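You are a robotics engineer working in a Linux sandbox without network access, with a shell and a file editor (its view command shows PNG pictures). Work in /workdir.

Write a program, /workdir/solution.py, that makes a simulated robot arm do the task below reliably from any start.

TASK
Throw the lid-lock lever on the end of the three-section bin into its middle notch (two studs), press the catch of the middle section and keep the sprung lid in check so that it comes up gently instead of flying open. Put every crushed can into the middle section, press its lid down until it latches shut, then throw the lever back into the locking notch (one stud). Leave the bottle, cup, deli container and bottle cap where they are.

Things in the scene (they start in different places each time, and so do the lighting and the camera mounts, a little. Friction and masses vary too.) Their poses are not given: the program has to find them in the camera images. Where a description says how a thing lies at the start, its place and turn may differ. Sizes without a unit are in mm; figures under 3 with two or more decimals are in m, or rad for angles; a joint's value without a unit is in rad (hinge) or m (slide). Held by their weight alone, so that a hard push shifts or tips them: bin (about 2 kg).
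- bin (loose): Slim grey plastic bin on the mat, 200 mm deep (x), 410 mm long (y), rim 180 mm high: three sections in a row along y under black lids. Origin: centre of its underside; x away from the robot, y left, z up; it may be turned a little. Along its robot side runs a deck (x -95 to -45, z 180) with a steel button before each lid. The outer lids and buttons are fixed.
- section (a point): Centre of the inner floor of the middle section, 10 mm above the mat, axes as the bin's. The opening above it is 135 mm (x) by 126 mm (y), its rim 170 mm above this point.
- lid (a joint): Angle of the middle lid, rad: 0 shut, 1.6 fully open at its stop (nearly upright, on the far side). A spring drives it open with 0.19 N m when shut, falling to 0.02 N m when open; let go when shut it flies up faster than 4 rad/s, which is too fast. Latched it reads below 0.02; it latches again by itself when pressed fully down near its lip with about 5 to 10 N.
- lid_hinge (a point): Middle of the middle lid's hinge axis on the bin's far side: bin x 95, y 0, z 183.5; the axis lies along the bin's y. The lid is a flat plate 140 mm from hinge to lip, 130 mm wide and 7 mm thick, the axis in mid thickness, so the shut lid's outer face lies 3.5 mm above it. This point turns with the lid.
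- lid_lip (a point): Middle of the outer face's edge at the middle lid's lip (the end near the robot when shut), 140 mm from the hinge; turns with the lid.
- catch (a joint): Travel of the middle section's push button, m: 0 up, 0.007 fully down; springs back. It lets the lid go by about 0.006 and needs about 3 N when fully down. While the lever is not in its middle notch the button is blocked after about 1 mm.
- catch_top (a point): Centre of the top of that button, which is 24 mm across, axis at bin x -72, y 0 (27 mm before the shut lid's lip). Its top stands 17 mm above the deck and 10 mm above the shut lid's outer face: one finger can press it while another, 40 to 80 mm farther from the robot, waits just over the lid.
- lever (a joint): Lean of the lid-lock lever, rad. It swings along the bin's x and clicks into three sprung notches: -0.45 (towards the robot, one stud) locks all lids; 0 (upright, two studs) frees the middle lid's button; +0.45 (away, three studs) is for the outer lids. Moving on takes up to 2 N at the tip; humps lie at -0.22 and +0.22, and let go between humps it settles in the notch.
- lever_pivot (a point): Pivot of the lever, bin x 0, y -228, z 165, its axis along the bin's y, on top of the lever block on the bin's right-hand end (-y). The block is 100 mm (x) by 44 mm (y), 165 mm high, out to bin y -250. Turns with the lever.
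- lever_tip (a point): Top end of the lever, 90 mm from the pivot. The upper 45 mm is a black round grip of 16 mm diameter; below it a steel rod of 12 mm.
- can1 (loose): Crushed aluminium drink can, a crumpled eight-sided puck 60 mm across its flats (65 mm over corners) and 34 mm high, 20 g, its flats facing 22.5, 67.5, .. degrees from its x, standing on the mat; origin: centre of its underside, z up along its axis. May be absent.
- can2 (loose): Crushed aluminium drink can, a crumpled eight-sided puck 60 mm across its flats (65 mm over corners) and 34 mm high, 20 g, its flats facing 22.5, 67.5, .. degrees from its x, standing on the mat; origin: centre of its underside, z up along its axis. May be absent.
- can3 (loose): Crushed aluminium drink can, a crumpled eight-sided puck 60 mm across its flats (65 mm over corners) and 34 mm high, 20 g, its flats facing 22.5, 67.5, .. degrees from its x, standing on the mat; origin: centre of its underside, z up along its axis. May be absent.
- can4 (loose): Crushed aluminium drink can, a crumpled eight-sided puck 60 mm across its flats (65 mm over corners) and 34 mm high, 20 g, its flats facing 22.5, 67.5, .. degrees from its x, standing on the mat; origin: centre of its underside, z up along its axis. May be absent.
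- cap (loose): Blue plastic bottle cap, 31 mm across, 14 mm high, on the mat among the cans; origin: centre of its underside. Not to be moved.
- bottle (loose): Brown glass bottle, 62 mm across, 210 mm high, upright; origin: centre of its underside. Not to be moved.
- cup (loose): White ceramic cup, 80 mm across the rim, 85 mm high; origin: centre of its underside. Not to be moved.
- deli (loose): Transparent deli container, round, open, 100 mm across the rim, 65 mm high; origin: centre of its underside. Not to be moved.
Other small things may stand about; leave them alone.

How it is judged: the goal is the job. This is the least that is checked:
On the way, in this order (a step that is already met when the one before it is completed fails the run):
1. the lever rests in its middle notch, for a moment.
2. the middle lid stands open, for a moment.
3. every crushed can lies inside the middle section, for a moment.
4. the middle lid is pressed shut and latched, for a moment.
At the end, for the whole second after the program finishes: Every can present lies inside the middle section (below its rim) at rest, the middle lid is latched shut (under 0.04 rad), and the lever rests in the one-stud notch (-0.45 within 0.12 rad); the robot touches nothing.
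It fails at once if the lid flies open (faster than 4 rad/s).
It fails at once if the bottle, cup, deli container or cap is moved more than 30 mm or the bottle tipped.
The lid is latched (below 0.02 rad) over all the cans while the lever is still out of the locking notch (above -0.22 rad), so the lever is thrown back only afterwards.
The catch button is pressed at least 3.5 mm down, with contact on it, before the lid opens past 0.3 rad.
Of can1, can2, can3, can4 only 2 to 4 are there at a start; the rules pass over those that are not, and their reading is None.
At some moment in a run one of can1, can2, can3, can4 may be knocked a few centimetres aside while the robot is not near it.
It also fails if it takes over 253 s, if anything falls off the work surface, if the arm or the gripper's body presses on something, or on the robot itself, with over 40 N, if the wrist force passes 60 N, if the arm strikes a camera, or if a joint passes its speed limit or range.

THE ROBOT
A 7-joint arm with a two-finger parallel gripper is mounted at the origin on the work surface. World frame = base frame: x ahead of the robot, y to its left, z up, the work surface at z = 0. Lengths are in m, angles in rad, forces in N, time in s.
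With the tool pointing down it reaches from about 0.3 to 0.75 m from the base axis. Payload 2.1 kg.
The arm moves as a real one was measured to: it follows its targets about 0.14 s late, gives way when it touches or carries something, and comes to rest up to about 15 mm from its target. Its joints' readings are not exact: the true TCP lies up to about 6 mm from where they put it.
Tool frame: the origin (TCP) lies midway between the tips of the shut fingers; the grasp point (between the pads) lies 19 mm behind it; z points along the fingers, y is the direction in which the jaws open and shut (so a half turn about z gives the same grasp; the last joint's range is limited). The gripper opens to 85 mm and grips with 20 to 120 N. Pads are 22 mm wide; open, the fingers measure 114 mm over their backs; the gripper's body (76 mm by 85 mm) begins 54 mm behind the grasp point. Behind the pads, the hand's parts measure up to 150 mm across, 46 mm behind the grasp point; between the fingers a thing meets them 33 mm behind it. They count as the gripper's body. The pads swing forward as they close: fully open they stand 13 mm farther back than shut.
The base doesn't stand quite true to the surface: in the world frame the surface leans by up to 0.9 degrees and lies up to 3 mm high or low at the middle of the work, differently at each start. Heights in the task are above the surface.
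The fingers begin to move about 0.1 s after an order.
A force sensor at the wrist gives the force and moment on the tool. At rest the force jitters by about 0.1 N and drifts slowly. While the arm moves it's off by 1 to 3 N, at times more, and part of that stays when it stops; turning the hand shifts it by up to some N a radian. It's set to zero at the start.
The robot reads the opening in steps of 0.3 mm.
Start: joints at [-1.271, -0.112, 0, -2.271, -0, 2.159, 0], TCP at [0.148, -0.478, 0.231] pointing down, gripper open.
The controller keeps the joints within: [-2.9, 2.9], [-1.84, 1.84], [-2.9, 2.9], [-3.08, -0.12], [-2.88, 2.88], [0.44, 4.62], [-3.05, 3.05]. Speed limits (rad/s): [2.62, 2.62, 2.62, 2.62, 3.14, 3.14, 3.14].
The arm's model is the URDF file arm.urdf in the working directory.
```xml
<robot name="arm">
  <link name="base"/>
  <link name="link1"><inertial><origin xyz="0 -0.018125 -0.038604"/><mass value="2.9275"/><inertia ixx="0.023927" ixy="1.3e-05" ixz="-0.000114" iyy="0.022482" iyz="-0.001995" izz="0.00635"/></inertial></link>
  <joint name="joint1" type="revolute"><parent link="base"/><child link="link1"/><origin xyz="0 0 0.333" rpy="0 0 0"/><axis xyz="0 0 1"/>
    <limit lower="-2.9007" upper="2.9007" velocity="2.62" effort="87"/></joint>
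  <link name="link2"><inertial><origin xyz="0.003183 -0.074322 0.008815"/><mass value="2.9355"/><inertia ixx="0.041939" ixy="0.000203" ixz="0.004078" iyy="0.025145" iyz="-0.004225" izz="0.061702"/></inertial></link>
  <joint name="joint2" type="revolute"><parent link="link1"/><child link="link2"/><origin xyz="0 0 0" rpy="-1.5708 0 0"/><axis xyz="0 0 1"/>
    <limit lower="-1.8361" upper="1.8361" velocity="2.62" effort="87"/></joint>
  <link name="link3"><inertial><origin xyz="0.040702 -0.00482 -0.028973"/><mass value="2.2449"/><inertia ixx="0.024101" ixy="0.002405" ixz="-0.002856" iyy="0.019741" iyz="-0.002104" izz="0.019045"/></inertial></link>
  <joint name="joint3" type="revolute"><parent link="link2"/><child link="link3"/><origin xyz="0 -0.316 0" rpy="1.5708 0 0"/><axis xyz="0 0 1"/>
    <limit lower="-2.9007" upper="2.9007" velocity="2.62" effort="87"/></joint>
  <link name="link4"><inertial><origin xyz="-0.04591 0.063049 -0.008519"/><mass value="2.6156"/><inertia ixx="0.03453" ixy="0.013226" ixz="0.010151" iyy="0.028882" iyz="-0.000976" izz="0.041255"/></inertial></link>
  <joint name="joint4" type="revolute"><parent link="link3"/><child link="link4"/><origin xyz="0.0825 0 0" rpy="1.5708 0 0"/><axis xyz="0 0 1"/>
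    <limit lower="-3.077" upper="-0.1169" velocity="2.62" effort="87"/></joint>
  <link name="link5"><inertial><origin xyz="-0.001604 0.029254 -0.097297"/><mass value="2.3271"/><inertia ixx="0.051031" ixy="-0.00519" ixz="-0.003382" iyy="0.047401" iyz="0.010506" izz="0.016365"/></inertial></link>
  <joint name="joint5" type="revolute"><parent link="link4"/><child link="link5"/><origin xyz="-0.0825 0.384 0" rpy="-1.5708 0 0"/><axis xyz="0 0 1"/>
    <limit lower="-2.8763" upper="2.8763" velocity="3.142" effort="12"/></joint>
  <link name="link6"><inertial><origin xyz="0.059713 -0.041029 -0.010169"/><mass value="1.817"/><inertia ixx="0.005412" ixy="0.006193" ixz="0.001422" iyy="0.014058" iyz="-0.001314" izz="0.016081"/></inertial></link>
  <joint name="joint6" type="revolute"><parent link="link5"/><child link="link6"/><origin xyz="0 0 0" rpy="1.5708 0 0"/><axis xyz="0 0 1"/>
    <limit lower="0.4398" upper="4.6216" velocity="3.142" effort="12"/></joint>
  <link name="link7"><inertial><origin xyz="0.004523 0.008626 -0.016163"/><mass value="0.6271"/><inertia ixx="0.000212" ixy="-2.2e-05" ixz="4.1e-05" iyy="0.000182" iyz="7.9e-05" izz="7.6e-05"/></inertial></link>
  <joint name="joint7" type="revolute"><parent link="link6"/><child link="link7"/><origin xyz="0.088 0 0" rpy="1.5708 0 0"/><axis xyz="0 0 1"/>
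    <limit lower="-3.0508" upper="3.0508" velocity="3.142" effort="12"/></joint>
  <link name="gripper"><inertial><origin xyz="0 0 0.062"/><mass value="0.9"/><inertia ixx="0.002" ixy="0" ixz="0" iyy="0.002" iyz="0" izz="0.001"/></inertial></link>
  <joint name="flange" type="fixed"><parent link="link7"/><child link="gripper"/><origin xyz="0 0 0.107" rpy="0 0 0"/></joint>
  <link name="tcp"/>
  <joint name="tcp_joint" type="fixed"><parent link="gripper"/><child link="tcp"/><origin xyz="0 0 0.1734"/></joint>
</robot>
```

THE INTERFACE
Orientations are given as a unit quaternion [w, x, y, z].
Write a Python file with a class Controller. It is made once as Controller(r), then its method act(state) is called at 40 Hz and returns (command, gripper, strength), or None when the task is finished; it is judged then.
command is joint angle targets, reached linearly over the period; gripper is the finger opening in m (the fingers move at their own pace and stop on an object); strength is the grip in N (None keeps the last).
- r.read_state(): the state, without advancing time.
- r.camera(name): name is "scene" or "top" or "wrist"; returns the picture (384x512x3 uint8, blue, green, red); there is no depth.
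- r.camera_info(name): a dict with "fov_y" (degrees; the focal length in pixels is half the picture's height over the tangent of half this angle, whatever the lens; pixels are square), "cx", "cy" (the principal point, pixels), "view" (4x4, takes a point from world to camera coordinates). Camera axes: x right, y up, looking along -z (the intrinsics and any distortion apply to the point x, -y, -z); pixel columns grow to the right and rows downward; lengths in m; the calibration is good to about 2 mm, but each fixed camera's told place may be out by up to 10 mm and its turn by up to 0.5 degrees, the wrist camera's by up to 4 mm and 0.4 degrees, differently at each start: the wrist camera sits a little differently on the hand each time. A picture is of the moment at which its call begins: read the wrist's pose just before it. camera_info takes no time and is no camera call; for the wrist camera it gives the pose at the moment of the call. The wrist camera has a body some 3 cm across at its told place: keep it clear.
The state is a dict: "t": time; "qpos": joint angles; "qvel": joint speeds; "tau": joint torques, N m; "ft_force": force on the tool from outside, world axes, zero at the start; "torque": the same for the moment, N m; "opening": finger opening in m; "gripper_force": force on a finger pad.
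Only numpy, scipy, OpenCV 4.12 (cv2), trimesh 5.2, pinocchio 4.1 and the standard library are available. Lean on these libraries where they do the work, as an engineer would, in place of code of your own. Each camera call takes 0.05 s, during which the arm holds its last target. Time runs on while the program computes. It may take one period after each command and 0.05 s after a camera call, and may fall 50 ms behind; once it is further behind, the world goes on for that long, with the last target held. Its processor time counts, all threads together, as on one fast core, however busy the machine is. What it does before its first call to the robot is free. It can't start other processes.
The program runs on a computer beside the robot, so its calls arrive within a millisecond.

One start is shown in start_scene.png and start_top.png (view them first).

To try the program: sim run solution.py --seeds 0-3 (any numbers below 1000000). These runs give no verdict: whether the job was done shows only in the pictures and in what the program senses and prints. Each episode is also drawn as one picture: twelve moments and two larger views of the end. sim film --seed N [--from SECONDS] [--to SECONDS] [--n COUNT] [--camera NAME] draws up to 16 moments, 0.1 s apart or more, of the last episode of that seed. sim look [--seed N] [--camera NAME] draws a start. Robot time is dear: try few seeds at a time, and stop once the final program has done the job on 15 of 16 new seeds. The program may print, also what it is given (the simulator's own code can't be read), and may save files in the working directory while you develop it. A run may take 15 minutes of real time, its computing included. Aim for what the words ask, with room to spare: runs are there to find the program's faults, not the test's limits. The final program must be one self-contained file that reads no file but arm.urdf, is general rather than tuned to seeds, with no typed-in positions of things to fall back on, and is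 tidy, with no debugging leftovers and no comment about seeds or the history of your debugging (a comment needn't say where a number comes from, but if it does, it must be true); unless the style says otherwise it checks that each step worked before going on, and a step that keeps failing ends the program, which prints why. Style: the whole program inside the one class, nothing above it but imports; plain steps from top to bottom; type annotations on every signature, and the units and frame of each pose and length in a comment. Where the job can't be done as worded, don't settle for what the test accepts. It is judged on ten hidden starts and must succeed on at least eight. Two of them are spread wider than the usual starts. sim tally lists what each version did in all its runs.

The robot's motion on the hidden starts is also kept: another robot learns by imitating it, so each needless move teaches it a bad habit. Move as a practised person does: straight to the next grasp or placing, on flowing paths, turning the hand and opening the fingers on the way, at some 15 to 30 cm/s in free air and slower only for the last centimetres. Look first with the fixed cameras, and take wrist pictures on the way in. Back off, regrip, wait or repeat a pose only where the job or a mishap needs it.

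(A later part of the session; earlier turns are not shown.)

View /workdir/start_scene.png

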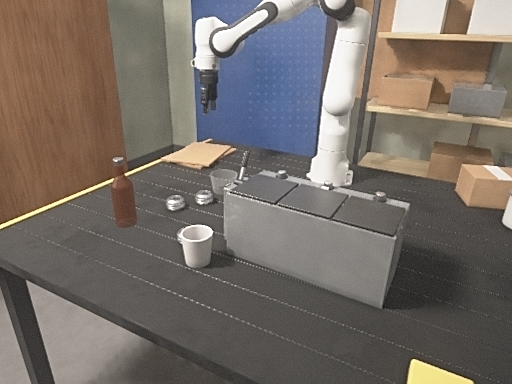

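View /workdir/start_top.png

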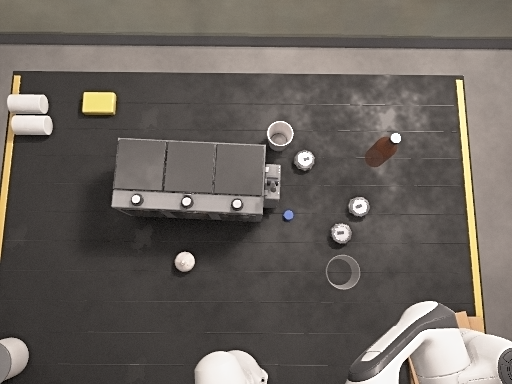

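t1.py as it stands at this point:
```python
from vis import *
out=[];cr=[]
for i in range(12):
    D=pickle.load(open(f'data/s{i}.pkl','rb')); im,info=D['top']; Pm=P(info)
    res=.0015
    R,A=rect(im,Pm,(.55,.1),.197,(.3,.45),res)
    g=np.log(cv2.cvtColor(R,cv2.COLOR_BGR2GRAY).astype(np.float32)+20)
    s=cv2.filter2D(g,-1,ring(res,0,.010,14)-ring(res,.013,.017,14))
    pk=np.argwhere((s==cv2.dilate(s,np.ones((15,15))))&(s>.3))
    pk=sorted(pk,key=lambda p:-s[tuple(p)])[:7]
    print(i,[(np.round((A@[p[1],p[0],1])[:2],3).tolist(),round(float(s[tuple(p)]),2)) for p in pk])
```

```bash
cd /workdir; cat > solution.py <<'E'
from collections.abc import Generator
from typing import Any

import cv2
import numpy as np
import pinocchio as pin


class Controller:
    """Unlocks and opens the middle section, puts the cans in, shuts it and locks it again.

    Lengths are in m, angles in rad, forces in N, times in s. "World" is the robot's base frame;
    "bin" has its origin under the bin's centre, x away from the robot, y left, z up.
    A pose is [x, y, z, yaw, lean x, lean y] of the TCP in the world frame: yaw is the heading of
    the tool's x axis, and lean is the way the fingers point away from straight down.
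    Steps that take time are generators; each yield is one control period.
    """

    Step = Generator[None, None, Any]
    Picture = tuple[np.ndarray, np.ndarray]  # log brightness (BGR); 3x4 matrix, world to pixels

    # The bin (m, bin frame)
    BUTTON_X, BUTTON_Z, BUTTON_PITCH, BUTTON_TRAVEL = -0.072, 0.197, 0.135, 0.007
    HINGE_X, HINGE_Z, LID_FACE = 0.095, 0.1835, 0.0035
    LEVER_Y, PIVOT_Z, LEVER_LENGTH, GRIP_RADIUS = -0.228, 0.165, 0.090, 0.008
    LID_OPEN, LOCKED = 1.6, -0.45  # rad: the lid at its stop, the lever in the one-stud notch

    # Round things as seen from above: (height, radius, weight) of each rim, m above the mat.
    # A positive weight stands for a rim that is brighter inside than outside.
    BUTTON_RIMS = ((BUTTON_Z, 0.012, 0.6), (0.185, 0.018, -0.4))
    CAN_RIMS = ((0.020, 0.032, 1.0),)

    # The arm's servo: stiffness and damping in the joints and at the flange, joint friction (SI)
    JOINT_K = np.diag([37.0, 30, 50, 25, 35, 25, 10])
    JOINT_D = np.diag([4.7, 6, 5, 5.4, 3, 2.1, 1])
    FLANGE_K = np.diag([400.0, 400, 400, 15, 15, 15])
    FLANGE_D = np.diag([37.0, 37, 37, 2, 2, 2])
    FRICTION = np.array([0.9, 1.1, 0.35, 0.8, 0.25, 0.3, 0.33])
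    LAG = 0.08  # s by which the arm trails its plan

    FAST, SLOW = 0.28, 0.03  # m/s: in free air, and feeling for a contact
    ACROSS = -np.pi / 2  # rad: yaw against the bin that puts the jaws along its x
    WIDE = 0.084  # m: finger opening round a can
    CARRY_Z = 0.30  # m above the mat: TCP height at which a held can clears everything but the lid
    TRIES = 3

    def __init__(self, r: Any) -> None:
        cv2.setNumThreads(1)
        self.r = r
        self.model = pin.buildModelFromUrdf("arm.urdf")
        self.data = self.model.createData()
        self.tcp = self.model.getFrameId("tcp")
        self.flange = self.model.getFrameId("gripper")
        self.state = r.read_state()
        self.q = np.array(self.state["qpos"])  # planned joint angles
        self.trim = np.zeros(7)  # N m: integral term of the servo
        self.servo_time = self.state["t"]
        self.origin = self.pose_now()  # pose from which the strokes start
        self.strokes: list[tuple] = []  # moves under way; they add up, which rounds the corners
        self.opening, self.strength = self.WIDE, 25.0
        self.bin = np.zeros(3)  # m, world: the bin's origin
        self.bin_yaw = 0.0  # rad, world
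        self.top_bias = np.zeros(2)  # m, world x y: wrist camera's places less the top camera's
        self.posts = np.zeros((0, 4))  # upright cylinders to avoid: x, y, radius, height (m, world)
        self.job = self.do_job()

    def act(self, state: dict) -> tuple[np.ndarray, float, float] | None:
        self.state = state
        try:
            next(self.job)
        except StopIteration:
            return None
        except RuntimeError as reason:
            print(f"Stopped: {reason}")
            return None
        return self.servo(), self.opening, self.strength

    # ------------------------------------------------------------------ the job

    def do_job(self) -> Step:
        top = self.picture("top")
        self.find_bin(top)
        self.find_obstacles(top)
        self.shut_view = self.picture("scene")
        yield from self.insist("the lid would not open", self.unlock_and_open)
        yield from self.clear_cans()
        yield from self.insist("the lid would not latch", self.shut_lid)
        yield from self.insist("the lever would not go into the locking notch", self.lock)
        yield from self.finish()

    def insist(self, complaint: str, step: Any) -> Step:
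        """Repeats a step until it reports success, and gives up after a few tries."""
        for _ in range(self.TRIES):
            if (yield from step()):
                return
            print('retry', complaint)
        yield from self.finish()
        raise RuntimeError(complaint)

    def unlock_and_open(self) -> Step:
        yield from self.unlock()
        yield from self.open_lid()
        return True

    def unlock(self) -> Step:
        """Comes down astride the lever and pushes it upright with the near finger."""
        self.opening = 0.070
        y, z = self.LEVER_Y, 0.222  # m, bin: where the TCP passes the lever
        self.go(self.at(-0.031, y, 0.33, self.ACROSS))
        yield from self.until_left(0.25)
        self.go(self.at(-0.031, y, z, self.ACROSS), 0.16)
        yield from self.wait(0.2)
        self.top_bias += self.sight_button(-1)
        yield from self.until_left(0.12)
        self.go(self.at(self.opening / 2 - 0.014, y, z, self.ACROSS), 0.08)
        yield from self.until_left(0.0)

    def open_lid(self) -> Step:
        """Presses the catch with the near finger, then leads the lid up under the far one."""
        self.opening = gap = 0.050
        setback = 0.003  # m by which the fingertips stand behind the TCP at this opening
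        x = self.BUTTON_X + 0.004 + gap / 2  # m, bin: the TCP with the near fingertip on the button
        self.go(self.at(x, 0, 0.222, self.ACROSS), 0.22)
        yield from self.until_left(0.32)
        self.sight_button(0)
        yield from self.until_left(0.15)
        self.go(self.at(x, 0, self.BUTTON_Z + 0.006, self.ACROSS), 0.08)
        yield from self.until_left(0.1)
        if not (yield from self.press(7.0, 0.03)):
            raise RuntimeError("the finger did not meet the button")
        self.bin[2] = self.pose_now()[2] + setback - (self.BUTTON_Z - self.BUTTON_TRAVEL)
        print('dz', self.bin[2])
        arc = []
        for angle in np.linspace(0.03, self.LID_OPEN + 0.03, 33):
            x, z = self.lid_point(angle, 0.115)
            arc.append(self.at(x - gap / 2, 0, z - setback, self.ACROSS, self.lean_for_lid(angle)))
        self.go(np.array(arc), 0.13)
        yield from self.until_left(0.15)
        self.go(self.goal() + [0.008, 0, 0.055, 0, 0, 0])
        yield from self.until_left(0.25)

    def clear_cans(self) -> Step:
        """Moves cans to the bin until the top camera shows none on the mat."""
        misses = 0
        cans = self.find_cans(self.picture("top"))
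        while cans:
            if (yield from self.pick(cans)):
                yield from self.put()
            else:
                misses += 1
                print('miss')
                if misses > self.TRIES:
                    raise RuntimeError("a can could not be picked up")
            cans = self.find_cans(self.picture("top"))

    def pick(self, cans: list[np.ndarray]) -> Step:
        """Grips the can that is easiest to get at. Reports whether it is in the hand."""
        can, grasp = self.choose_grasp(cans)
        self.opening = self.WIDE
        self.go(np.r_[grasp[:2], self.bin[2] + self.CARRY_Z, grasp[3:]])
        yield from self.until_left(0.55)
        self.go(grasp + [0, 0, 0.025, 0, 0, 0])
        place = can[:2]
        for height in (0.20, 0.11):
            while self.pose_now()[2] > grasp[2] + height:
                yield
            seen = self.sight_can(place)
            print('can shift', seen - place if seen is not None else None)
            if seen is None or np.linalg.norm(seen - place) > 0.02:
                yield from self.back_off()
                return False
            self.nudge(seen - place)
            place = seen
        yield from self.until_left(0.3)
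        self.go(self.goal() - [0, 0, 0.025, 0, 0, 0], 0.08)
        yield from self.until_left(0.1)
        self.opening = 0.04
        yield from self.wait(0.45)
        print('held', self.state['opening'], self.state['gripper_force'], (grasp[3] + can[2] * -1) % (np.pi / 4))
        if not self.holding():
            self.opening = self.WIDE
            yield from self.wait(0.3)
            yield from self.back_off()
            return False
        return True

    def put(self) -> Step:
        """Carries the held can into the mouth of the middle section and lets go."""
        self.go(np.r_[self.goal()[:2], self.bin[2] + self.CARRY_Z, self.goal()[3:]])
        yield from self.until_left(0.6)
        self.go(self.at(0.015, 0, self.CARRY_Z))
        yield from self.until_left(0.4)
        self.go(self.at(0.015, 0, 0.165), 0.22)
        yield from self.until_left(0.08)
        self.opening = 0.074
        yield from self.wait(0.3)
        self.go(self.at(0.015, 0, self.CARRY_Z))
        yield from self.until_left(0.35)

    def shut_lid(self) -> Step:
        """Reaches over the lid, draws it down with the fingertips and presses it home."""
        self.opening = 0.004
        arc = []
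        for angle in np.linspace(self.LID_OPEN + 0.12, 0.08, 33):
            x, z = self.lid_point(angle, 0.128 - 0.008 * angle)
            arc.append(self.at(x + 0.011, 0, z, 0, self.lean_for_lid(angle)))
        self.go(np.r_[self.goal()[:2], self.bin[2] + 0.35, self.goal()[3:]])
        yield from self.until_left(0.3)
        self.go(np.r_[arc[0][:2], self.bin[2] + 0.35, arc[0][3:]])
        yield from self.until_left(0.25)
        self.go(arc[0])
        yield from self.until_left(0.15)
        self.go(np.array(arc), 0.16)
        yield from self.until_left(0.1)
        yield from self.press(13.0, 0.04)
        print('lid z', self.pose_now()[2] - self.bin[2])
        self.go(self.goal() + [0, 0, 0.03, 0, 0, 0], 0.1)
        yield from self.until_left(0.1)
        self.picture('wrist')
        return True

    def lock(self) -> Step:
        """Draws the lever towards the robot from behind and lifts away."""
        self.opening = 0.006
        y = self.LEVER_Y
        self.go(self.at(0.036, y, 0.228), 0.24)
        yield from self.until_left(0.05)
        self.picture('wrist')
        self.go(self.at(-0.008, y, 0.228), 0.08)
        yield from self.until_left(0.05)
        self.go(self.at(0.02, y, 0.29))
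        yield from self.until_left(0.0)
        self.picture('wrist')
        self.picture('scene')
        self.picture('top')
        return True

    def back_off(self) -> Step:
        self.halt()
        self.go(np.r_[self.goal()[:2], self.bin[2] + self.CARRY_Z, self.goal()[3:]])
        yield from self.until_left(0.3)
        self.go(self.at(0, -0.1, self.CARRY_Z + 0.05))
        yield from self.until_left(0.0)

    def finish(self) -> Step:
        yield from self.until_left(-self.LAG)

    def holding(self) -> bool:
        return 0.052 < self.state["opening"] < 0.072

    # ------------------------------------------------------------------ geometry

    def at(self, x: float, y: float, z: float, yaw: float = 0.0, lean: float = 0.0) -> np.ndarray:
        """World pose for a place in the bin frame, a yaw against the bin and a lean along its x."""
        c, s = np.cos(self.bin_yaw), np.sin(self.bin_yaw)
        place = self.bin + [c * x - s * y, s * x + c * y, z]
        return np.r_[place, self.bin_yaw + yaw, c * lean, s * lean]

    def in_bin(self, points: np.ndarray) -> np.ndarray:
        """Takes points (m, last axis x y z) from the world frame to the bin frame."""
        return (points - self.bin) @ pin.rpy.rpyToMatrix(0.0, 0.0, self.bin_yaw)

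    def lid_point(self, angle: float, radius: float) -> tuple[float, float]:
        """Bin x and z (m) of the point on the lid's outer face at a distance from the hinge."""
        c, s = np.cos(angle), np.sin(angle)
        return (self.HINGE_X - radius * c + self.LID_FACE * s,
                self.HINGE_Z + radius * s + self.LID_FACE * c)

    def lean_for_lid(self, angle: float) -> float:
        """Outward lean (rad) that keeps the raised lid within reach when the bin stands far out."""
        reach = np.linalg.norm(self.at(self.HINGE_X, 0, 0)[:2])
        return np.clip(3.0 * (reach - 0.62), 0, 0.5) * min(angle / self.LID_OPEN, 1.0) ** 2

    @staticmethod
    def rotation(pose: np.ndarray) -> np.ndarray:
        """The tool's axes in the world frame."""
        return pin.exp3(np.array([pose[5], -pose[4], 0.0])) @ pin.rpy.rpyToMatrix(np.pi, 0, pose[3])

    def clearance(self, poses: np.ndarray, posts: np.ndarray) -> np.ndarray:
        """For each pose, the gap (m) between the open hand or the wrist and the bin or any post."""
        finger = [(0.005, 0.047, -0.019, 0.007), (-0.005, 0.047, -0.019, 0.007),
                  (0, 0.046, -0.038, 0.013), (0, 0.056, -0.066, 0.020), (0, 0.040, -0.092, 0.024)]
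        hand = np.array(finger + [(x, -y, z, size) for x, y, z, size in finger] + [
            (0, 0, -0.110, 0.045), (0, 0, -0.150, 0.045), (0, 0, -0.205, 0.050),
            (0.042, 0.042, -0.198, 0.032), (-0.084, -0.025, -0.142, 0.024),
            (-0.055, -0.015, -0.155, 0.022)])  # spheres: x, y, z, radius (m, tool frame)
        wrist = np.array([(0, 0, 0, 0.055), (-0.088, 0, 0, 0.058), (-0.088, 0.05, 0, 0.052),
                          (-0.088, 0.09, 0, 0.048), (-0.16, 0.08, 0.05, 0.045)])
        # The wrist's spheres are placed outward, left and up from the last joint (m).
        axes = np.array([self.rotation(pose) for pose in poses])
        joint = poses[:, :3] - 0.28 * axes[:, :, 2]
        headings = np.array([pin.rpy.rpyToMatrix(0.0, 0.0, np.arctan2(y, x)) for x, y, _ in joint])
        centres = np.concatenate([poses[:, None, :3] + hand[:, :3] @ axes.transpose(0, 2, 1),
                                  joint[:, None] + wrist[:, :3] @ headings.transpose(0, 2, 1)], 1)
        boxes = np.array([(0, 0, 0.100, 0.205, 0.197), (0, self.LEVER_Y, 0.050, 0.022, 0.165),
                          (0, self.LEVER_Y, 0.010, 0.010, 0.255), (self.HINGE_X, 0, 0.008, 0.065, 0.325)])
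        # Boxes: centre x y, half sizes x y, height (m, bin frame).
        local = self.in_bin(centres)[:, :, None]
        aside = np.concatenate([
            np.linalg.norm(np.maximum(abs(local[..., :2] - boxes[:, :2]) - boxes[:, 2:4], 0), axis=3),
            np.linalg.norm(centres[:, :, None, :2] - posts[:, :2], axis=3) - posts[:, 2]], 2)
        above = local[..., 2] - np.r_[boxes[:, 4], posts[:, 3]]
        gaps = np.hypot(np.maximum(aside, 0), np.maximum(above, 0)).min(axis=2)
        return (gaps - np.r_[hand[:, 3], wrist[:, 3]]).min(axis=1)

    def choose_grasp(self, cans: list[np.ndarray]) -> tuple[np.ndarray, np.ndarray]:
        """The can and the grasp pose with room around them, least turning and jaws on the flats."""
        best = (np.inf, None, None)
        for can in cans:
            others = [np.r_[other[:2], 0.033, 0.034] for other in cans if other is not can]
            poses = []
            for yaw in can[2] + np.arange(-24, 24) * np.pi / 8:
                if abs(yaw - np.arctan2(can[1], can[0])) < 2.6:
                    for lean in (0.0, -0.25, 0.25):
                        way = lean * np.array([np.cos(yaw), np.sin(yaw)])
                        poses.append(np.r_[can[:2] + 0.012 * way, self.bin[2] + 0.008, yaw, way])
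            poses = np.array(poses)
            room = self.clearance(poses, np.vstack([self.posts] + others))
            cost = (200 * np.maximum(0.022 - room, 0) + 0.3 * abs(poses[:, 3] - self.bin_yaw)
                    + 2.0 * np.hypot(poses[:, 4], poses[:, 5])
                    + 0.4 * np.cos(4 * (poses[:, 3] - can[2])) ** 2)
            if cost.min() < best[0]:
                best = (cost.min(), can, poses[cost.argmin()], room[cost.argmin()])
        print('grasp', best[2].round(3), 'room', round(best[3], 3))
        return best[1], best[2]

    # ------------------------------------------------------------------ seeing

    def picture(self, name: str) -> Picture:
        info = self.r.camera_info(name)
        image = self.r.camera(name)
        self.state = self.r.read_state()
        f = image.shape[0] / 2 / np.tan(np.radians(info["fov_y"]) / 2)
        lens = np.array([[f, 0, -info["cx"]], [0, -f, -info["cy"]], [0, 0, -1]])
        return np.log(image.astype(np.float32) + 20), lens @ np.array(info["view"])[:3]

    def plan_view(self, picture: Picture, area: tuple, height: float, step: float,
                  colour: tuple = (1 / 3, 1 / 3, 1 / 3)) -> np.ndarray:
        """The picture laid on a level plane (m above the mat): rows along world x, columns along y.

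        area is x, y of the centre and the half sizes (m, world); step is the size of a cell (m).
        """
        image, camera = picture
        x, y, half_x, half_y = area
        cells = np.array([[0, step, x - half_x], [step, 0, y - half_y],
                          [0, 0, self.bin[2] + height], [0, 0, 1]])
        size = (round(2 * half_y / step) + 1, round(2 * half_x / step) + 1)
        return cv2.warpPerspective(cv2.transform(image, np.float32([colour])), camera @ cells, size,
                                   flags=cv2.INTER_LINEAR | cv2.WARP_INVERSE_MAP,
                                   borderMode=cv2.BORDER_REPLICATE)

    def find_round(self, picture: Picture, area: tuple, rims: tuple, step: float, faint: float,
                   colour: tuple = (1 / 3, 1 / 3, 1 / 3)) -> np.ndarray:
        """Places where the edges fit the rims, best first: rows of x, y (m, world), fit (up to 1).

        Edges with a slope per cell below `faint` count for little.
        """
        margin = max(radius for _, radius, _ in rims) + 3 * step
        area = (area[0], area[1], area[2] + margin, area[3] + margin)
        fit = 0.0
        for height, radius, weight in rims:
            view = self.plan_view(picture, area, height, step, colour)
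            du, dv = cv2.Sobel(view, -1, 1, 0, scale=1 / 8), cv2.Sobel(view, -1, 0, 1, scale=1 / 8)
            slope = np.sqrt(du * du + dv * dv + faint**2)
            n = int(radius / step) + 2
            v, u = np.mgrid[-n:n + 1, -n:n + 1].astype(np.float32)
            distance = np.hypot(u, v) + 1e-6
            ring = np.clip(1 - abs(distance - radius / step) / 1.3, 0, 1)
            ring *= -weight / ring.sum() / distance
            fit = fit + cv2.filter2D(du / slope, -1, ring * u) + cv2.filter2D(dv / slope, -1, ring * v)
        n = int(margin / step)
        peaks = (fit == cv2.dilate(fit, np.ones((n, n), np.uint8))) & (fit > 0.2)
        i, j = np.nonzero(peaks[n:-n, n:-n]) + np.array([[n], [n]])
        peak = fit[i, j]
        di, dj = [(after - before) / (4 * peak - 2 * before - 2 * after + 1e-6) for before, after
                  in ((fit[i - 1, j], fit[i + 1, j]), (fit[i, j - 1], fit[i, j + 1]))]
        found = np.c_[area[0] - area[2] + (i + di) * step, area[1] - area[3] + (j + dj) * step, peak]
        return found[np.argsort(-peak)]

    WORK_AREA = (0.55, 0.0, 0.33, 0.62)  # m, world: centre x y and half sizes of the search

    def find_bin(self, top: Picture) -> None:
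        """Places the bin by its three buttons, which stand evenly in a row."""
        spots = self.find_round(top, self.WORK_AREA, self.BUTTON_RIMS, 0.002, 0.03)[:30]
        best = 0.0
        for right in spots:
            for left in spots:
                dx, dy = left[:2] - right[:2]
                if abs(np.hypot(dx, dy) - 2 * self.BUTTON_PITCH) > 0.012 or dy < abs(dx):
                    continue
                centre = (left[:2] + right[:2]) / 2
                for middle in spots[np.linalg.norm(spots[:, :2] - centre, axis=1) < 0.005]:
                    if left[2] + middle[2] + right[2] > best:
                        best = left[2] + middle[2] + right[2]
                        self.bin_yaw = np.arctan2(-dx, dy)
                        self.bin[:2] += middle[:2] - self.at(self.BUTTON_X, 0, 0)[:2]
        self.dbg = best
        if best < 1.6:
            raise RuntimeError("the bin is not to be seen")

    def find_obstacles(self, top: Picture) -> None:
        """Places the bottle, the cup, the deli container and the cap."""
        grey, red, blue = (1 / 3, 1 / 3, 1 / 3), (0, -1, 1), (1.2, 0, -0.9)
        for rims, step, faint, colour, shape in (  # shape: radius and height of each cylinder (m)
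            (((0.010, 0.031, 0.5), (0.120, 0.031, 0.5)), 0.004, 0.04, red, ((0.031, 0.16), (0.016, 0.21))),
            (((0.085, 0.041, 1.0),), 0.003, 0.10, grey, ((0.040, 0.085),)),
            (((0.065, 0.052, 0.5), (0.065, 0.047, -0.5)), 0.0025, 0.03, grey, ((0.050, 0.065),)),
            (((0.010, 0.016, 1.0),), 0.003, 0.06, blue, ((0.016, 0.014),)),
        ):
            spots = self.find_round(top, self.WORK_AREA, rims, step, faint, colour)
            for x, y, _ in spots[:1]:
                self.posts = np.vstack([self.posts] + [(x, y, *size) for size in shape])

    def find_tab(self, picture: Picture, place: np.ndarray) -> tuple[float, float]:
        """Depth (log brightness) and heading (rad, world) of the dark tab on a can's top."""
        view = self.plan_view(picture, (*place[:2], 0.03, 0.03), 0.034, 0.001)
        dark = cv2.morphologyEx(cv2.GaussianBlur(view, (0, 0), 1.5), cv2.MORPH_BLACKHAT,
                                cv2.getStructuringElement(cv2.MORPH_ELLIPSE, (17, 17)))
        v, u = np.mgrid[-30:31, -30:31]
        dark *= np.hypot(u, v) < 18
        depth = np.sort(dark.ravel())[-60]
        m = cv2.moments(np.maximum(dark - 0.6 * depth, 0))
        return depth, np.arctan2(2 * m["mu11"], m["mu02"] - m["mu20"]) / 2

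    def find_cans(self, top: Picture) -> list[np.ndarray]:
        """The cans on the mat: x, y (m, world) and the heading of the tab (rad)."""
        cans = []
        eye = -np.linalg.solve(top[1][:, :3], top[1][:, 3])
        for spot in self.find_round(top, self.WORK_AREA, self.CAN_RIMS, 0.003, 0.05):
            if spot[2] < 0.6:
                break
            place = spot[:2] + self.top_bias
            ray = self.in_bin(np.linspace(np.r_[place, 0.02], eye, 200))
            behind_bin = (abs(ray - [0, -0.022, 0]) < [0.100, 0.228, 0.187]).all(axis=1).any()
            depth, heading = self.find_tab(top, spot)
            self.dbg2 = getattr(self, 'dbg2', []) + [(spot[2], depth, behind_bin)]
            if depth > 0.2 and not behind_bin:
                cans.append(np.r_[place, heading])
        return cans

    def sight_button(self, index: int) -> np.ndarray:
        """Corrects the bin's place and the move under way by a wrist picture of one button."""
        expected = self.at(self.BUTTON_X, index * self.BUTTON_PITCH, 0)[:2]
        spots = self.find_round(self.picture("wrist"), (*expected, 0.03, 0.03), self.BUTTON_RIMS, 0.001, 0.02)
        if not len(spots) or spots[0, 2] < 0.4:
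            raise RuntimeError("the wrist camera does not see the button")
        shift = spots[0, :2] - expected
        print('button', index, shift.round(4), spots[:2, 2].round(2))
        self.bin[:2] += shift
        self.nudge(shift)
        return shift

    def sight_can(self, expected: np.ndarray) -> np.ndarray | None:
        """x, y (m, world) of the can nearest the expected place in a wrist picture, if any."""
        spots = self.find_round(self.picture("wrist"), (*expected, 0.06, 0.06), self.CAN_RIMS, 0.002, 0.04)
        print(spots[:3].round(3).tolist())
        spots = spots[spots[:, 2] > 0.5, :2]
        return spots[np.linalg.norm(spots - expected, axis=1).argmin()] if len(spots) else None

    # ------------------------------------------------------------------ moving

    def go(self, path: np.ndarray, speed: float = FAST) -> None:
        """Adds a stroke from the end of the plan to a pose, or through rows of poses."""
        path = np.vstack([self.goal(), path]) - self.goal()
        steps = np.diff(path, axis=0)
        along = np.r_[0, np.cumsum(np.maximum(np.linalg.norm(steps[:, :3], axis=1),
                                              np.linalg.norm(steps[:, 3:] * [0.19, 0.3, 0.3], axis=1)))]
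        length = along[-1] + 1e-9
        ramp = max(min(speed / 0.7, np.sqrt(length / 0.7)), 0.15)
        self.strokes.append((self.state["t"], max(length / speed, ramp), ramp, along / length, path))

    def nudge(self, shift: np.ndarray) -> None:
        """Shifts the plan sideways (m, world x y) while it runs."""
        self.strokes.append((self.state["t"], 0.17, 0.17, np.array([0.0, 1.0]),
                             np.array([np.zeros(6), np.r_[shift, 0, 0, 0, 0]])))

    def goal(self) -> np.ndarray:
        return self.origin + sum(stroke[-1][-1] for stroke in self.strokes)

    def planned(self, t: float) -> np.ndarray:
        """The pose that the plan holds for a time: each stroke speeds up, cruises and slows down."""
        pose = self.origin.copy()
        for start, span, ramp, along, path in self.strokes:
            u = np.maximum([t - start, t - start - span], 0) / ramp
            run = np.where(u < 1, u / 2 - np.sin(np.pi * u) / (2 * np.pi), u - 0.5)
            index = np.interp((run[0] - run[1]) * ramp / span, along, np.arange(len(path)))
            i = min(int(index), len(path) - 2)
            pose += path[i] + (index - i) * (path[i + 1] - path[i])
        return pose

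    def halt(self) -> None:
        self.origin, self.strokes = self.planned(self.state["t"]), []

    def wait(self, seconds: float) -> Step:
        end = self.state["t"] + seconds
        while self.state["t"] < end:
            yield

    def until_left(self, seconds: float) -> Step:
        """Runs until the plan has this much time left, so that the next stroke can overlap it."""
        end = max((start + span + ramp for start, span, ramp, _, _ in self.strokes), default=0.0)
        yield from self.wait(end - seconds - self.state["t"])

    def press(self, force: float, depth: float) -> Step:
        """Sinks by at most `depth` until the hand bears this force, then eases off where it is."""
        free, trim = self.state["ft_force"][2], self.trim.copy()
        self.go(self.goal() - [0, 0, depth, 0, 0, 0], self.SLOW)
        end = self.state["t"] + depth / self.SLOW + 0.5
        while self.state["ft_force"][2] - free < force and self.state["t"] < end:
            yield
        self.halt()
        self.origin[2], self.trim = self.pose_now()[2], trim
        return self.state["t"] < end

    def pose_now(self) -> np.ndarray:
        pin.framesForwardKinematics(self.model, self.data, np.array(self.state["qpos"]))
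        tool = self.data.oMf[self.tcp]
        axes = tool.rotation
        return np.r_[tool.translation, np.arctan2(axes[1, 0], axes[0, 0]), axes[:2, 2]]

    def joints_for(self, pose: np.ndarray) -> np.ndarray:
        """Joint angles for a pose near the last one, with the elbow kept upright."""
        q, axes = self.q.copy(), self.rotation(pose)
        for _ in range(3):
            pin.framesForwardKinematics(self.model, self.data, q)
            tool = self.data.oMf[self.tcp]
            error = np.r_[pose[:3] - tool.translation, pin.log3(axes @ tool.rotation.T)]
            jacobian = pin.computeFrameJacobian(self.model, self.data, q, self.tcp, pin.LOCAL_WORLD_ALIGNED)
            upright = np.diag([0, 0, 1e-3, 0, 1e-5, 0, 0])
            q += np.linalg.solve(jacobian.T @ jacobian + upright + 1e-5 * np.eye(7),
                                 jacobian.T @ error - upright @ q)
            q = np.clip(q, self.model.lowerPositionLimit + 0.08, self.model.upperPositionLimit - 0.08)
        return q

    def servo(self) -> np.ndarray:
        """Joint targets that keep the soft arm on the plan, allowing for its drag and friction."""
        t, dt = self.state["t"], self.LAG / 2
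        while self.strokes and sum(self.strokes[0][:3]) < t - self.LAG:
            self.origin = self.origin + self.strokes.pop(0)[-1][-1]
        due, self.q, ahead = [self.joints_for(self.planned(t - k * dt)) for k in (2, 1, 0)]
        speed, gain = (ahead - due) / (2 * dt), (ahead - 2 * self.q + due) / dt**2
        jacobian = pin.computeFrameJacobian(self.model, self.data, self.q, self.flange, pin.LOCAL_WORLD_ALIGNED)
        stiffness = self.JOINT_K + jacobian.T @ self.FLANGE_K @ jacobian
        damping = self.JOINT_D + jacobian.T @ self.FLANGE_D @ jacobian
        self.trim += 3.0 * min(t - self.servo_time, 0.05) * stiffness @ (due - self.state["qpos"])
        self.servo_time = t
        torque = (pin.crba(self.model, self.data, self.q) @ np.clip(gain, -6, 6) + damping @ speed
                  + self.FRICTION * np.tanh(speed / 0.02) + self.trim)
        return np.clip(self.q + np.linalg.solve(stiffness, torque),
                       self.model.lowerPositionLimit + 0.03, self.model.upperPositionLimit - 0.03)
E
cat > off.py <<'E'
import pickle,numpy as np,time,sys
from solution import Controller
np.set_printoptions(precision=3,suppress=True,linewidth=170)
class R:
    def __init__(s,D): s.D=D
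    def read_state(s): return s.D['state']
    def camera(s,n): return s.D[n][0]
    def camera_info(s,n): return s.D[n][1]
def load(i):
    c=Controller(R(pickle.load(open(f'data/s{i}.pkl','rb')))); top=c.picture('top'); return c,top
if __name__=='__main__':
  for i in range(48):
    c,top=load(i); t=time.process_time(); c.find_bin(top); c.find_obstacles(top); t1=time.process_time(); cans=c.find_cans(top); t2=time.process_time()
    print(i,c.bin[:2],'%.2f %.2f'%(c.bin_yaw,c.dbg),len(cans),['%.2f/%.2f%s'%(a,b,'B' if h else '') for a,b,h in c.dbg2],'%.2f %.3f'%(t1-t,t2-t1))
    while cans and len(sys.argv)>1:
        t=time.process_time(); can,g=c.choose_grasp(cans); cans=[k for k in cans if k is not can]
E
python3 off.py 1
```

```text
0 [0.602 0.2  ] 0.06 2.50 4 ['0.95/0.60', '0.93/0.64', '0.93/0.62', '0.92/0.64', '0.87/0.11', '0.71/0.00B'] 0.52 0.053
grasp [ 0.561 -0.273  0.008 -0.217  0.    -0.   ] room 0.024
grasp [ 0.46  -0.082  0.008  0.357  0.     0.   ] room 0.041
grasp [ 0.637 -0.209  0.008 -0.275  0.    -0.   ] room 0.023
grasp [ 0.395 -0.435  0.008 -0.29   0.    -0.   ] room 0.031
1 [0.433 0.314] 0.13 2.50 4 ['0.92/0.51', '0.91/0.48', '0.90/0.49', '0.89/0.46', '0.61/0.00B'] 0.47 0.051
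grasp [ 0.519 -0.094  0.008  0.307  0.     0.   ] room 0.027
grasp [ 0.521 -0.335  0.008  0.353  0.     0.   ] room 0.042
grasp [ 0.624 -0.186  0.008  0.48   0.     0.   ] room 0.032
grasp [ 0.358 -0.192  0.008  0.83   0.     0.   ] room 0.031
2 [0.545 0.261] -0.02 2.33 2 ['0.94/0.63', '0.92/0.67', '0.89/0.10', '0.66/0.01B'] 0.46 0.048
grasp [ 0.445 -0.196  0.008  0.017  0.     0.   ] room 0.041
grasp [ 0.622 -0.073  0.008 -0.163 -0.247  0.041] room 0.011
3 [0.548 0.262] -0.07 2.47 3 ['0.96/0.53', '0.95/0.61', '0.91/0.69', '0.88/0.15', '0.75/0.01B'] 0.45 0.051
grasp [ 0.56  -0.396  0.008 -0.276  0.    -0.   ] room 0.031
grasp [ 0.542 -0.201  0.008 -0.387  0.    -0.   ] room 0.039
grasp [ 0.642 -0.164  0.008 -0.448  0.    -0.   ] room 0.022
4 [0.544 0.198] -0.13 2.45 4 ['0.94/0.61', '0.92/0.62', '0.91/0.48', '0.86/0.42', '0.86/0.07'] 0.44 0.051
grasp [ 0.649 -0.283  0.008 -0.017  0.    -0.   ] room 0.025
grasp [ 0.521 -0.281  0.008  0.148  0.     0.   ] room 0.056
grasp [ 0.361 -0.256  0.008  0.19   0.     0.   ] room 0.052
grasp [ 0.614 -0.139  0.008 -0.793 -0.175  0.178] room 0.01
5 [0.584 0.189] -0.07 2.47 2 ['0.92/0.62', '0.85/0.68', '0.84/0.09', '0.73/0.01B'] 0.45 0.047
grasp [ 0.634 -0.255  0.008  0.166  0.     0.   ] room 0.035
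grasp [ 0.366 -0.203  0.008  0.205  0.     0.   ] room 0.033
6 [0.47 0.23] 0.11 2.66 4 ['0.93/0.61', '0.93/0.72', '0.93/0.54', '0.90/0.69', '0.62/0.02'] 0.42 0.051
grasp [ 0.543 -0.233  0.008  0.224  0.     0.   ] room 0.06
grasp [ 0.68  -0.11   0.008 -0.312  0.    -0.   ] room 0.028
grasp [ 0.573 -0.396  0.008 -0.331  0.    -0.   ] room 0.024
grasp [ 0.45  -0.115  0.008  0.617  0.     0.   ] room 0.034
7 [0.483 0.11 ] -0.14 2.63 2 ['0.94/0.62', '0.87/0.49', '0.61/0.01B'] 0.43 0.047
grasp [ 0.397 -0.448  0.008  0.053  0.     0.   ] room 0.036
grasp [ 0.642 -0.119  0.008 -0.398 -0.231  0.097] room 0.004
8 [0.545 0.152] -0.05 2.63 3 ['0.95/0.80', '0.95/0.84', '0.92/0.76', '0.85/0.06', '0.63/0.01B', '0.63/0.00'] 0.43 0.050
grasp [ 0.562 -0.292  0.008 -0.002  0.    -0.   ] room 0.023
grasp [ 0.439 -0.238  0.008  0.305  0.     0.   ] room 0.03
grasp [ 0.587 -0.4    0.008 -0.863  0.    -0.   ] room 0.029
9 [0.464 0.257] 0.11 2.49 3 ['0.94/0.68', '0.93/0.70', '0.87/0.72', '0.69/0.02B'] 0.43 0.048
grasp [ 0.478 -0.24   0.008  0.039  0.     0.   ] room 0.054
grasp [ 0.598 -0.305  0.008  1.518  0.     0.   ] room 0.027
grasp [ 0.531 -0.103  0.008  0.408  0.229  0.099] room 0.039
10 [0.563 0.292] -0.11 2.41 4 ['0.92/0.55', '0.89/0.38', '0.89/0.47', '0.86/0.59', '0.84/0.12', '0.68/0.00B'] 0.44 0.051
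grasp [ 0.468 -0.462  0.008  0.015  0.     0.   ] room 0.088
grasp [ 0.578 -0.235  0.008 -0.279  0.    -0.   ] room 0.03
grasp [ 0.408 -0.228  0.008  0.088  0.     0.   ] room 0.081
grasp [ 0.544 -0.096  0.008  0.229  0.     0.   ] room 0.031
11 [0.511 0.097] -0.07 2.73 2 ['0.91/0.63', '0.86/0.65', '0.82/0.06', '0.60/0.01'] 0.43 0.048
grasp [ 0.649 -0.213  0.008  0.852  0.     0.   ] room 0.024
grasp [ 0.546 -0.363  0.008 -0.227  0.244 -0.056] room 0.025
12 [0.53  0.316] -0.10 2.45 2 ['0.94/0.72', '0.91/0.55', '0.82/0.05'] 0.42 0.046
grasp [ 0.532 -0.242  0.008 -0.034  0.    -0.   ] room 0.043
grasp [ 0.717 -0.05   0.008 -1.509  0.    -0.   ] room 0.027
13 [0.492 0.291] 0.03 2.26 2 ['0.95/0.61', '0.92/0.69', '0.65/0.01B'] 0.43 0.047
grasp [ 0.65  -0.222  0.008 -0.103  0.    -0.   ] room 0.037
grasp [ 0.506 -0.058  0.008 -0.336  0.    -0.   ] room 0.021
14 [0.535 0.129] 0.15 2.62 2 ['0.92/0.40', '0.90/0.70', '0.81/0.07', '0.64/0.01B', '0.61/0.02B'] 0.42 0.049
grasp [ 0.39  -0.245  0.008  0.4    0.     0.   ] room 0.048
grasp [ 0.579 -0.335  0.008 -0.338  0.236 -0.083] room 0.038
15 [0.493 0.201] -0.14 2.55 2 ['0.89/0.53', '0.86/0.58'] 0.43 0.045
grasp [ 0.687 -0.138  0.008  0.105  0.     0.   ] room 0.059
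grasp [ 0.401 -0.195  0.008 -0.382  0.    -0.   ] room 0.048
16 [0.423 0.255] 0.15 2.57 2 ['0.93/0.32', '0.92/0.53'] 0.43 0.046
grasp [ 0.564 -0.261  0.008  0.185  0.     0.   ] room 0.056
grasp [ 0.529 -0.433  0.008 -0.489  0.    -0.   ] room 0.025
17 [0.526 0.229] -0.04 2.56 3 ['0.94/0.50', '0.93/0.56', '0.91/0.73', '0.84/0.10', '0.66/0.01B'] 0.43 0.050
grasp [ 0.388 -0.393  0.008 -0.098  0.    -0.   ] room 0.038
grasp [ 0.503 -0.165  0.008  0.119  0.     0.   ] room 0.032
grasp [ 0.475 -0.351  0.008 -0.232  0.    -0.   ] room 0.054
18 [0.495 0.257] 0.06 2.39 2 ['0.94/0.58', '0.93/0.63', '0.62/0.32B'] 0.42 0.046
grasp [ 0.389 -0.262  0.008  1.285  0.     0.   ] room 0.034
grasp [ 0.649 -0.236  0.008  0.121  0.248  0.03 ] room 0.024
19 [0.539 0.23 ] -0.12 2.53 3 ['0.94/0.47', '0.90/0.35', '0.89/0.38', '0.81/0.08'] 0.43 0.048
grasp [ 0.403 -0.165  0.008 -0.096  0.    -0.   ] room 0.047
grasp [ 0.603 -0.375  0.008  0.017  0.     0.   ] room 0.055
grasp [ 0.593 -0.222  0.008 -0.758  0.    -0.   ] room 0.035
20 [0.455 0.214] 0.04 2.69 4 ['0.96/0.58', '0.95/0.56', '0.93/0.57', '0.93/0.64', '0.62/0.01'] 0.43 0.049
grasp [ 0.458 -0.216  0.008  0.063  0.     0.   ] room 0.041
grasp [ 0.651 -0.109  0.008  0.168  0.     0.   ] room 0.044
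grasp [ 0.551 -0.293  0.008  0.741  0.     0.   ] room 0.039
grasp [ 0.577 -0.197  0.008  0.216  0.     0.   ] room 0.036
21 [0.515 0.24 ] -0.15 2.56 2 ['0.92/0.57', '0.90/0.29', '0.74/0.01B'] 0.43 0.047
grasp [ 0.593 -0.284  0.008 -0.14   0.    -0.   ] room 0.074
grasp [ 0.692 -0.063  0.008 -0.059  0.    -0.   ] room 0.022
22 [0.609 0.131] 0.12 2.50 3 ['0.96/0.62', '0.93/0.63', '0.92/0.71', '0.86/0.14', '0.68/0.02B'] 0.42 0.049
grasp [ 0.555 -0.34   0.008  0.085  0.     0.   ] room 0.027
grasp [ 0.486 -0.438  0.008  0.24   0.     0.   ] room 0.034
grasp [ 0.512 -0.172  0.008  0.624  0.     0.   ] room 0.041
23 [0.497 0.351] -0.12 2.40 3 ['0.94/0.62', '0.87/0.33', '0.87/0.50', '0.65/0.01B', '0.63/0.01'] 0.43 0.049
grasp [ 0.576 -0.186  0.008  0.063  0.     0.   ] room 0.095
grasp [ 0.435 -0.231  0.008 -0.459  0.    -0.   ] room 0.033
grasp [ 0.58  -0.407  0.008 -0.875  0.    -0.   ] room 0.025
24 [0.49  0.143] -0.08 2.62 4 ['0.96/0.75', '0.93/0.80', '0.92/0.67', '0.89/0.82'] 0.42 0.048
grasp [ 0.387 -0.328  0.008  0.15   0.     0.   ] room 0.036
grasp [ 0.379 -0.2    0.008  0.164  0.     0.   ] room 0.046
grasp [ 0.514 -0.381  0.008 -0.595  0.    -0.   ] room 0.037
grasp [ 0.496 -0.225  0.008 -0.217  0.244 -0.054] room 0.028
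25 [0.472 0.337] 0.03 2.32 3 ['0.90/0.63', '0.84/0.63', '0.83/0.32', '0.64/0.00'] 0.43 0.047
grasp [ 0.438 -0.444  0.008  0.13   0.     0.   ] room 0.088
grasp [ 0.384 -0.264  0.008 -0.105  0.    -0.   ] room 0.036
grasp [ 0.628 -0.25   0.008  0.622  0.     0.   ] room 0.032
26 [0.572 0.219] 0.06 2.55 2 ['0.93/0.59', '0.92/0.56', '0.80/0.05', '0.65/0.01B'] 0.42 0.047
grasp [ 0.4   -0.184  0.008  0.303  0.     0.   ] room 0.05
grasp [ 0.589 -0.208  0.008 -0.23   0.    -0.   ] room 0.042
27 [0.549 0.129] -0.05 2.61 4 ['0.94/0.73', '0.93/0.84', '0.91/0.76', '0.88/0.14', '0.76/0.40', '0.69/0.01B', '0.63/0.01B', '0.62/0.02'] 0.42 0.052
grasp [ 0.42  -0.167  0.008 -0.022  0.    -0.   ] room 0.024
grasp [ 0.507 -0.399  0.008  0.146  0.     0.   ] room 0.042
grasp [ 0.553 -0.282  0.008  0.009  0.25   0.002] room 0.046
grasp [ 0.699 -0.094  0.008 -0.95  -0.145  0.203] room 0.028
28 [0.547 0.226] -0.13 2.51 3 ['0.96/0.58', '0.94/0.69', '0.94/0.74', '0.89/0.09'] 0.43 0.049
grasp [ 0.385 -0.248  0.008  0.023  0.     0.   ] room 0.048
grasp [ 0.483 -0.189  0.008  0.248  0.     0.   ] room 0.054
grasp [ 0.627 -0.142  0.008  0.823  0.17   0.183] room 0.021
29 [0.498 0.257] -0.09 2.40 3 ['0.97/0.62', '0.95/0.60', '0.93/0.64', '0.68/0.01B', '0.60/0.01'] 0.43 0.050
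grasp [ 0.66  -0.111  0.008 -0.053  0.    -0.   ] room 0.029
grasp [ 0.416 -0.239  0.008  0.376  0.     0.   ] room 0.035
grasp [ 0.578 -0.356  0.008  0.203  0.245  0.05 ] room 0.033
30 [0.552 0.211] 0.03 2.55 3 ['0.90/0.47', '0.90/0.54', '0.86/0.49', '0.69/0.06', '0.69/0.00B', '0.64/0.01'] 0.43 0.052
grasp [ 0.491 -0.201  0.008  0.332  0.     0.   ] room 0.026
grasp [ 0.57  -0.274  0.008  0.405  0.     0.   ] room 0.042
grasp [ 0.372 -0.258  0.008  0.543  0.     0.   ] room 0.032
31 [0.552 0.145] -0.01 2.65 2 ['0.92/0.73', '0.91/0.68', '0.80/0.10', '0.66/0.01B'] 0.37 0.041
grasp [ 0.441 -0.274  0.008  0.361  0.     0.   ] room 0.05
grasp [ 0.511 -0.191  0.008  0.964  0.     0.   ] room 0.038
32 [0.508 0.37 ] 0.13 2.21 3 ['0.95/0.55', '0.93/0.51', '0.92/0.64', '0.70/0.01B', '0.61/0.15B'] 0.36 0.041
grasp [ 0.492 -0.041  0.008  0.316  0.     0.   ] room 0.085
grasp [ 0.664 -0.235  0.008  0.4    0.     0.   ] room 0.032
grasp [ 0.584 -0.357  0.008 -1.711 -0.    -0.   ] room 0.033
33 [0.506 0.152] -0.08 2.66 2 ['0.93/0.30', '0.90/0.45', '0.65/0.01B', '0.60/0.01B'] 0.36 0.041
grasp [ 0.451 -0.38   0.008 -0.845  0.    -0.   ] room 0.033
grasp [ 0.675 -0.12   0.008 -1.153  0.    -0.   ] room 0.033
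34 [0.503 0.275] 0.15 2.52 4 ['0.91/0.31', '0.89/0.57', '0.87/0.63', '0.78/0.21', '0.62/0.01'] 0.38 0.048
grasp [ 0.542 -0.328  0.008 -0.037  0.    -0.   ] room 0.046
grasp [ 0.411 -0.097  0.008  0.373  0.     0.   ] room 0.087
grasp [ 0.395 -0.322  0.008 -0.131  0.    -0.   ] room 0.042
grasp [ 0.634 -0.29   0.008  0.621  0.     0.   ] room 0.036
35 [0.562 0.146] -0.10 2.57 3 ['0.94/0.47', '0.93/0.53', '0.92/0.47', '0.87/0.10', '0.61/0.04'] 0.45 0.051
grasp [ 0.475 -0.491  0.008 -0.356  0.    -0.   ] room 0.062
grasp [ 0.539 -0.344  0.008  0.276  0.     0.   ] room 0.037
grasp [ 0.521 -0.216  0.008  0.201  0.245  0.05 ] room 0.045
36 [0.545 0.148] -0.03 2.60 3 ['0.92/0.46', '0.92/0.50', '0.86/0.39', '0.83/0.11', '0.68/0.02B', '0.64/0.02'] 0.41 0.046
grasp [ 0.503 -0.413  0.008 -0.039  0.    -0.   ] room 0.039
grasp [ 0.417 -0.489  0.008 -0.325  0.    -0.   ] room 0.088
grasp [ 0.588 -0.169  0.008 -0.446 -0.226  0.108] room 0.001
37 [0.537 0.178] 0.07 2.47 4 ['0.94/0.72', '0.94/0.62', '0.92/0.51', '0.89/0.68', '0.81/0.05', '0.70/0.01B'] 0.42 0.054
grasp [ 0.543 -0.282  0.008 -0.003  0.    -0.   ] room 0.033
grasp [ 0.619 -0.346  0.008 -0.104  0.    -0.   ] room 0.027
grasp [ 0.406 -0.364  0.008 -0.139  0.    -0.   ] room 0.024
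grasp [ 0.616 -0.15   0.008 -0.265 -0.241  0.065] room 0.013
38 [0.455 0.215] 0.04 2.57 3 ['0.95/0.41', '0.88/0.63', '0.83/0.81'] 0.45 0.055
grasp [ 0.424 -0.251  0.008 -0.084  0.    -0.   ] room 0.05
grasp [ 0.566 -0.385  0.008 -0.428  0.    -0.   ] room 0.027
grasp [ 0.554 -0.179  0.008  0.237 -0.243 -0.059] room 0.034
39 [0.512 0.332] 0.03 2.47 1 ['0.93/0.04', '0.90/0.43', '0.88/0.09', '0.68/0.03B', '0.63/0.01B'] 0.42 0.046
grasp [ 0.373 -0.319  0.008 -0.911  0.    -0.   ] room 0.033
40 [0.465 0.265] 0.09 2.33 4 ['0.92/0.53', '0.91/0.59', '0.91/0.55', '0.91/0.62', '0.70/0.01B', '0.62/0.23B', '0.61/0.02'] 0.41 0.047
grasp [ 0.448 -0.238  0.008 -0.067  0.    -0.   ] room 0.032
grasp [ 0.508 -0.37   0.008  0.288  0.     0.   ] room 0.055
grasp [ 0.598 -0.137  0.008 -0.266  0.    -0.   ] room 0.029
grasp [ 0.376 -0.366  0.008 -0.402  0.    -0.   ] room 0.035
41 [0.51  0.363] 0.10 2.38 2 ['0.92/0.59', '0.90/0.52', '0.69/0.01B', '0.63/0.01B'] 0.45 0.052
grasp [ 0.538 -0.221  0.008 -0.07   0.    -0.   ] room 0.035
grasp [ 0.556 -0.356  0.008  0.381  0.     0.   ] room 0.062
42 [0.482 0.278] 0.14 2.53 2 ['0.91/0.42', '0.91/0.46', '0.60/0.02', '0.60/0.01B'] 0.46 0.053
grasp [ 0.418 -0.35   0.008 -0.012  0.    -0.   ] room 0.04
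grasp [ 0.578 -0.317  0.008  0.418  0.     0.   ] room 0.026
43 [0.439 0.29 ] 0.10 2.37 3 ['0.95/0.54', '0.93/0.63', '0.93/0.60', '0.69/0.00B'] 0.46 0.041
grasp [ 0.371 -0.432  0.008  0.136  0.     0.   ] room 0.023
grasp [ 0.443 -0.275  0.008 -0.068  0.    -0.   ] room 0.051
grasp [ 0.611 -0.214  0.008  1.03   0.     0.   ] room 0.032
44 [0.497 0.2  ] 0.14 2.52 4 ['0.97/0.78', '0.96/0.84', '0.93/0.84', '0.91/0.84', '0.62/0.01B'] 0.45 0.043
grasp [ 0.537 -0.437  0.008  0.306  0.     0.   ] room 0.043
grasp [ 0.542 -0.304  0.008 -0.119  0.    -0.   ] room 0.071
grasp [ 0.68  -0.243  0.008  0.509  0.     0.   ] room 0.024
grasp [ 0.6   -0.112  0.008 -0.261 -0.242  0.064] room 0.008
45 [0.47  0.305] 0.09 2.49 2 ['0.95/0.39', '0.92/0.43', '0.67/0.00B', '0.64/0.02'] 0.39 0.043
grasp [ 0.399 -0.336  0.008  0.217  0.     0.   ] room 0.033
grasp [ 0.572 -0.314  0.008 -1.679 -0.    -0.   ] room 0.04
46 [0.572 0.114] 0.04 2.58 2 ['0.93/0.55', '0.92/0.61', '0.77/0.08', '0.62/0.01B', '0.62/0.01B', '0.62/0.03'] 0.38 0.044
grasp [ 0.504 -0.495  0.008  0.205  0.     0.   ] room 0.067
grasp [ 0.556 -0.267  0.008 -0.191  0.    -0.   ] room 0.021
47 [0.601 0.232] -0.14 2.48 4 ['0.96/0.68', '0.95/0.81', '0.91/0.80', '0.91/0.77', '0.80/0.07', '0.74/0.01B', '0.64/0.17B'] 0.40 0.049
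grasp [ 0.519 -0.186  0.008 -0.118  0.    -0.   ] room 0.05
grasp [ 0.575 -0.306  0.008  0.947  0.     0.   ] room 0.03
grasp [ 0.519 -0.393  0.008 -0.498  0.    -0.   ] room 0.028
grasp [ 0.654 -0.143  0.008 -0.325 -0.237  0.08 ] room 0.034
```

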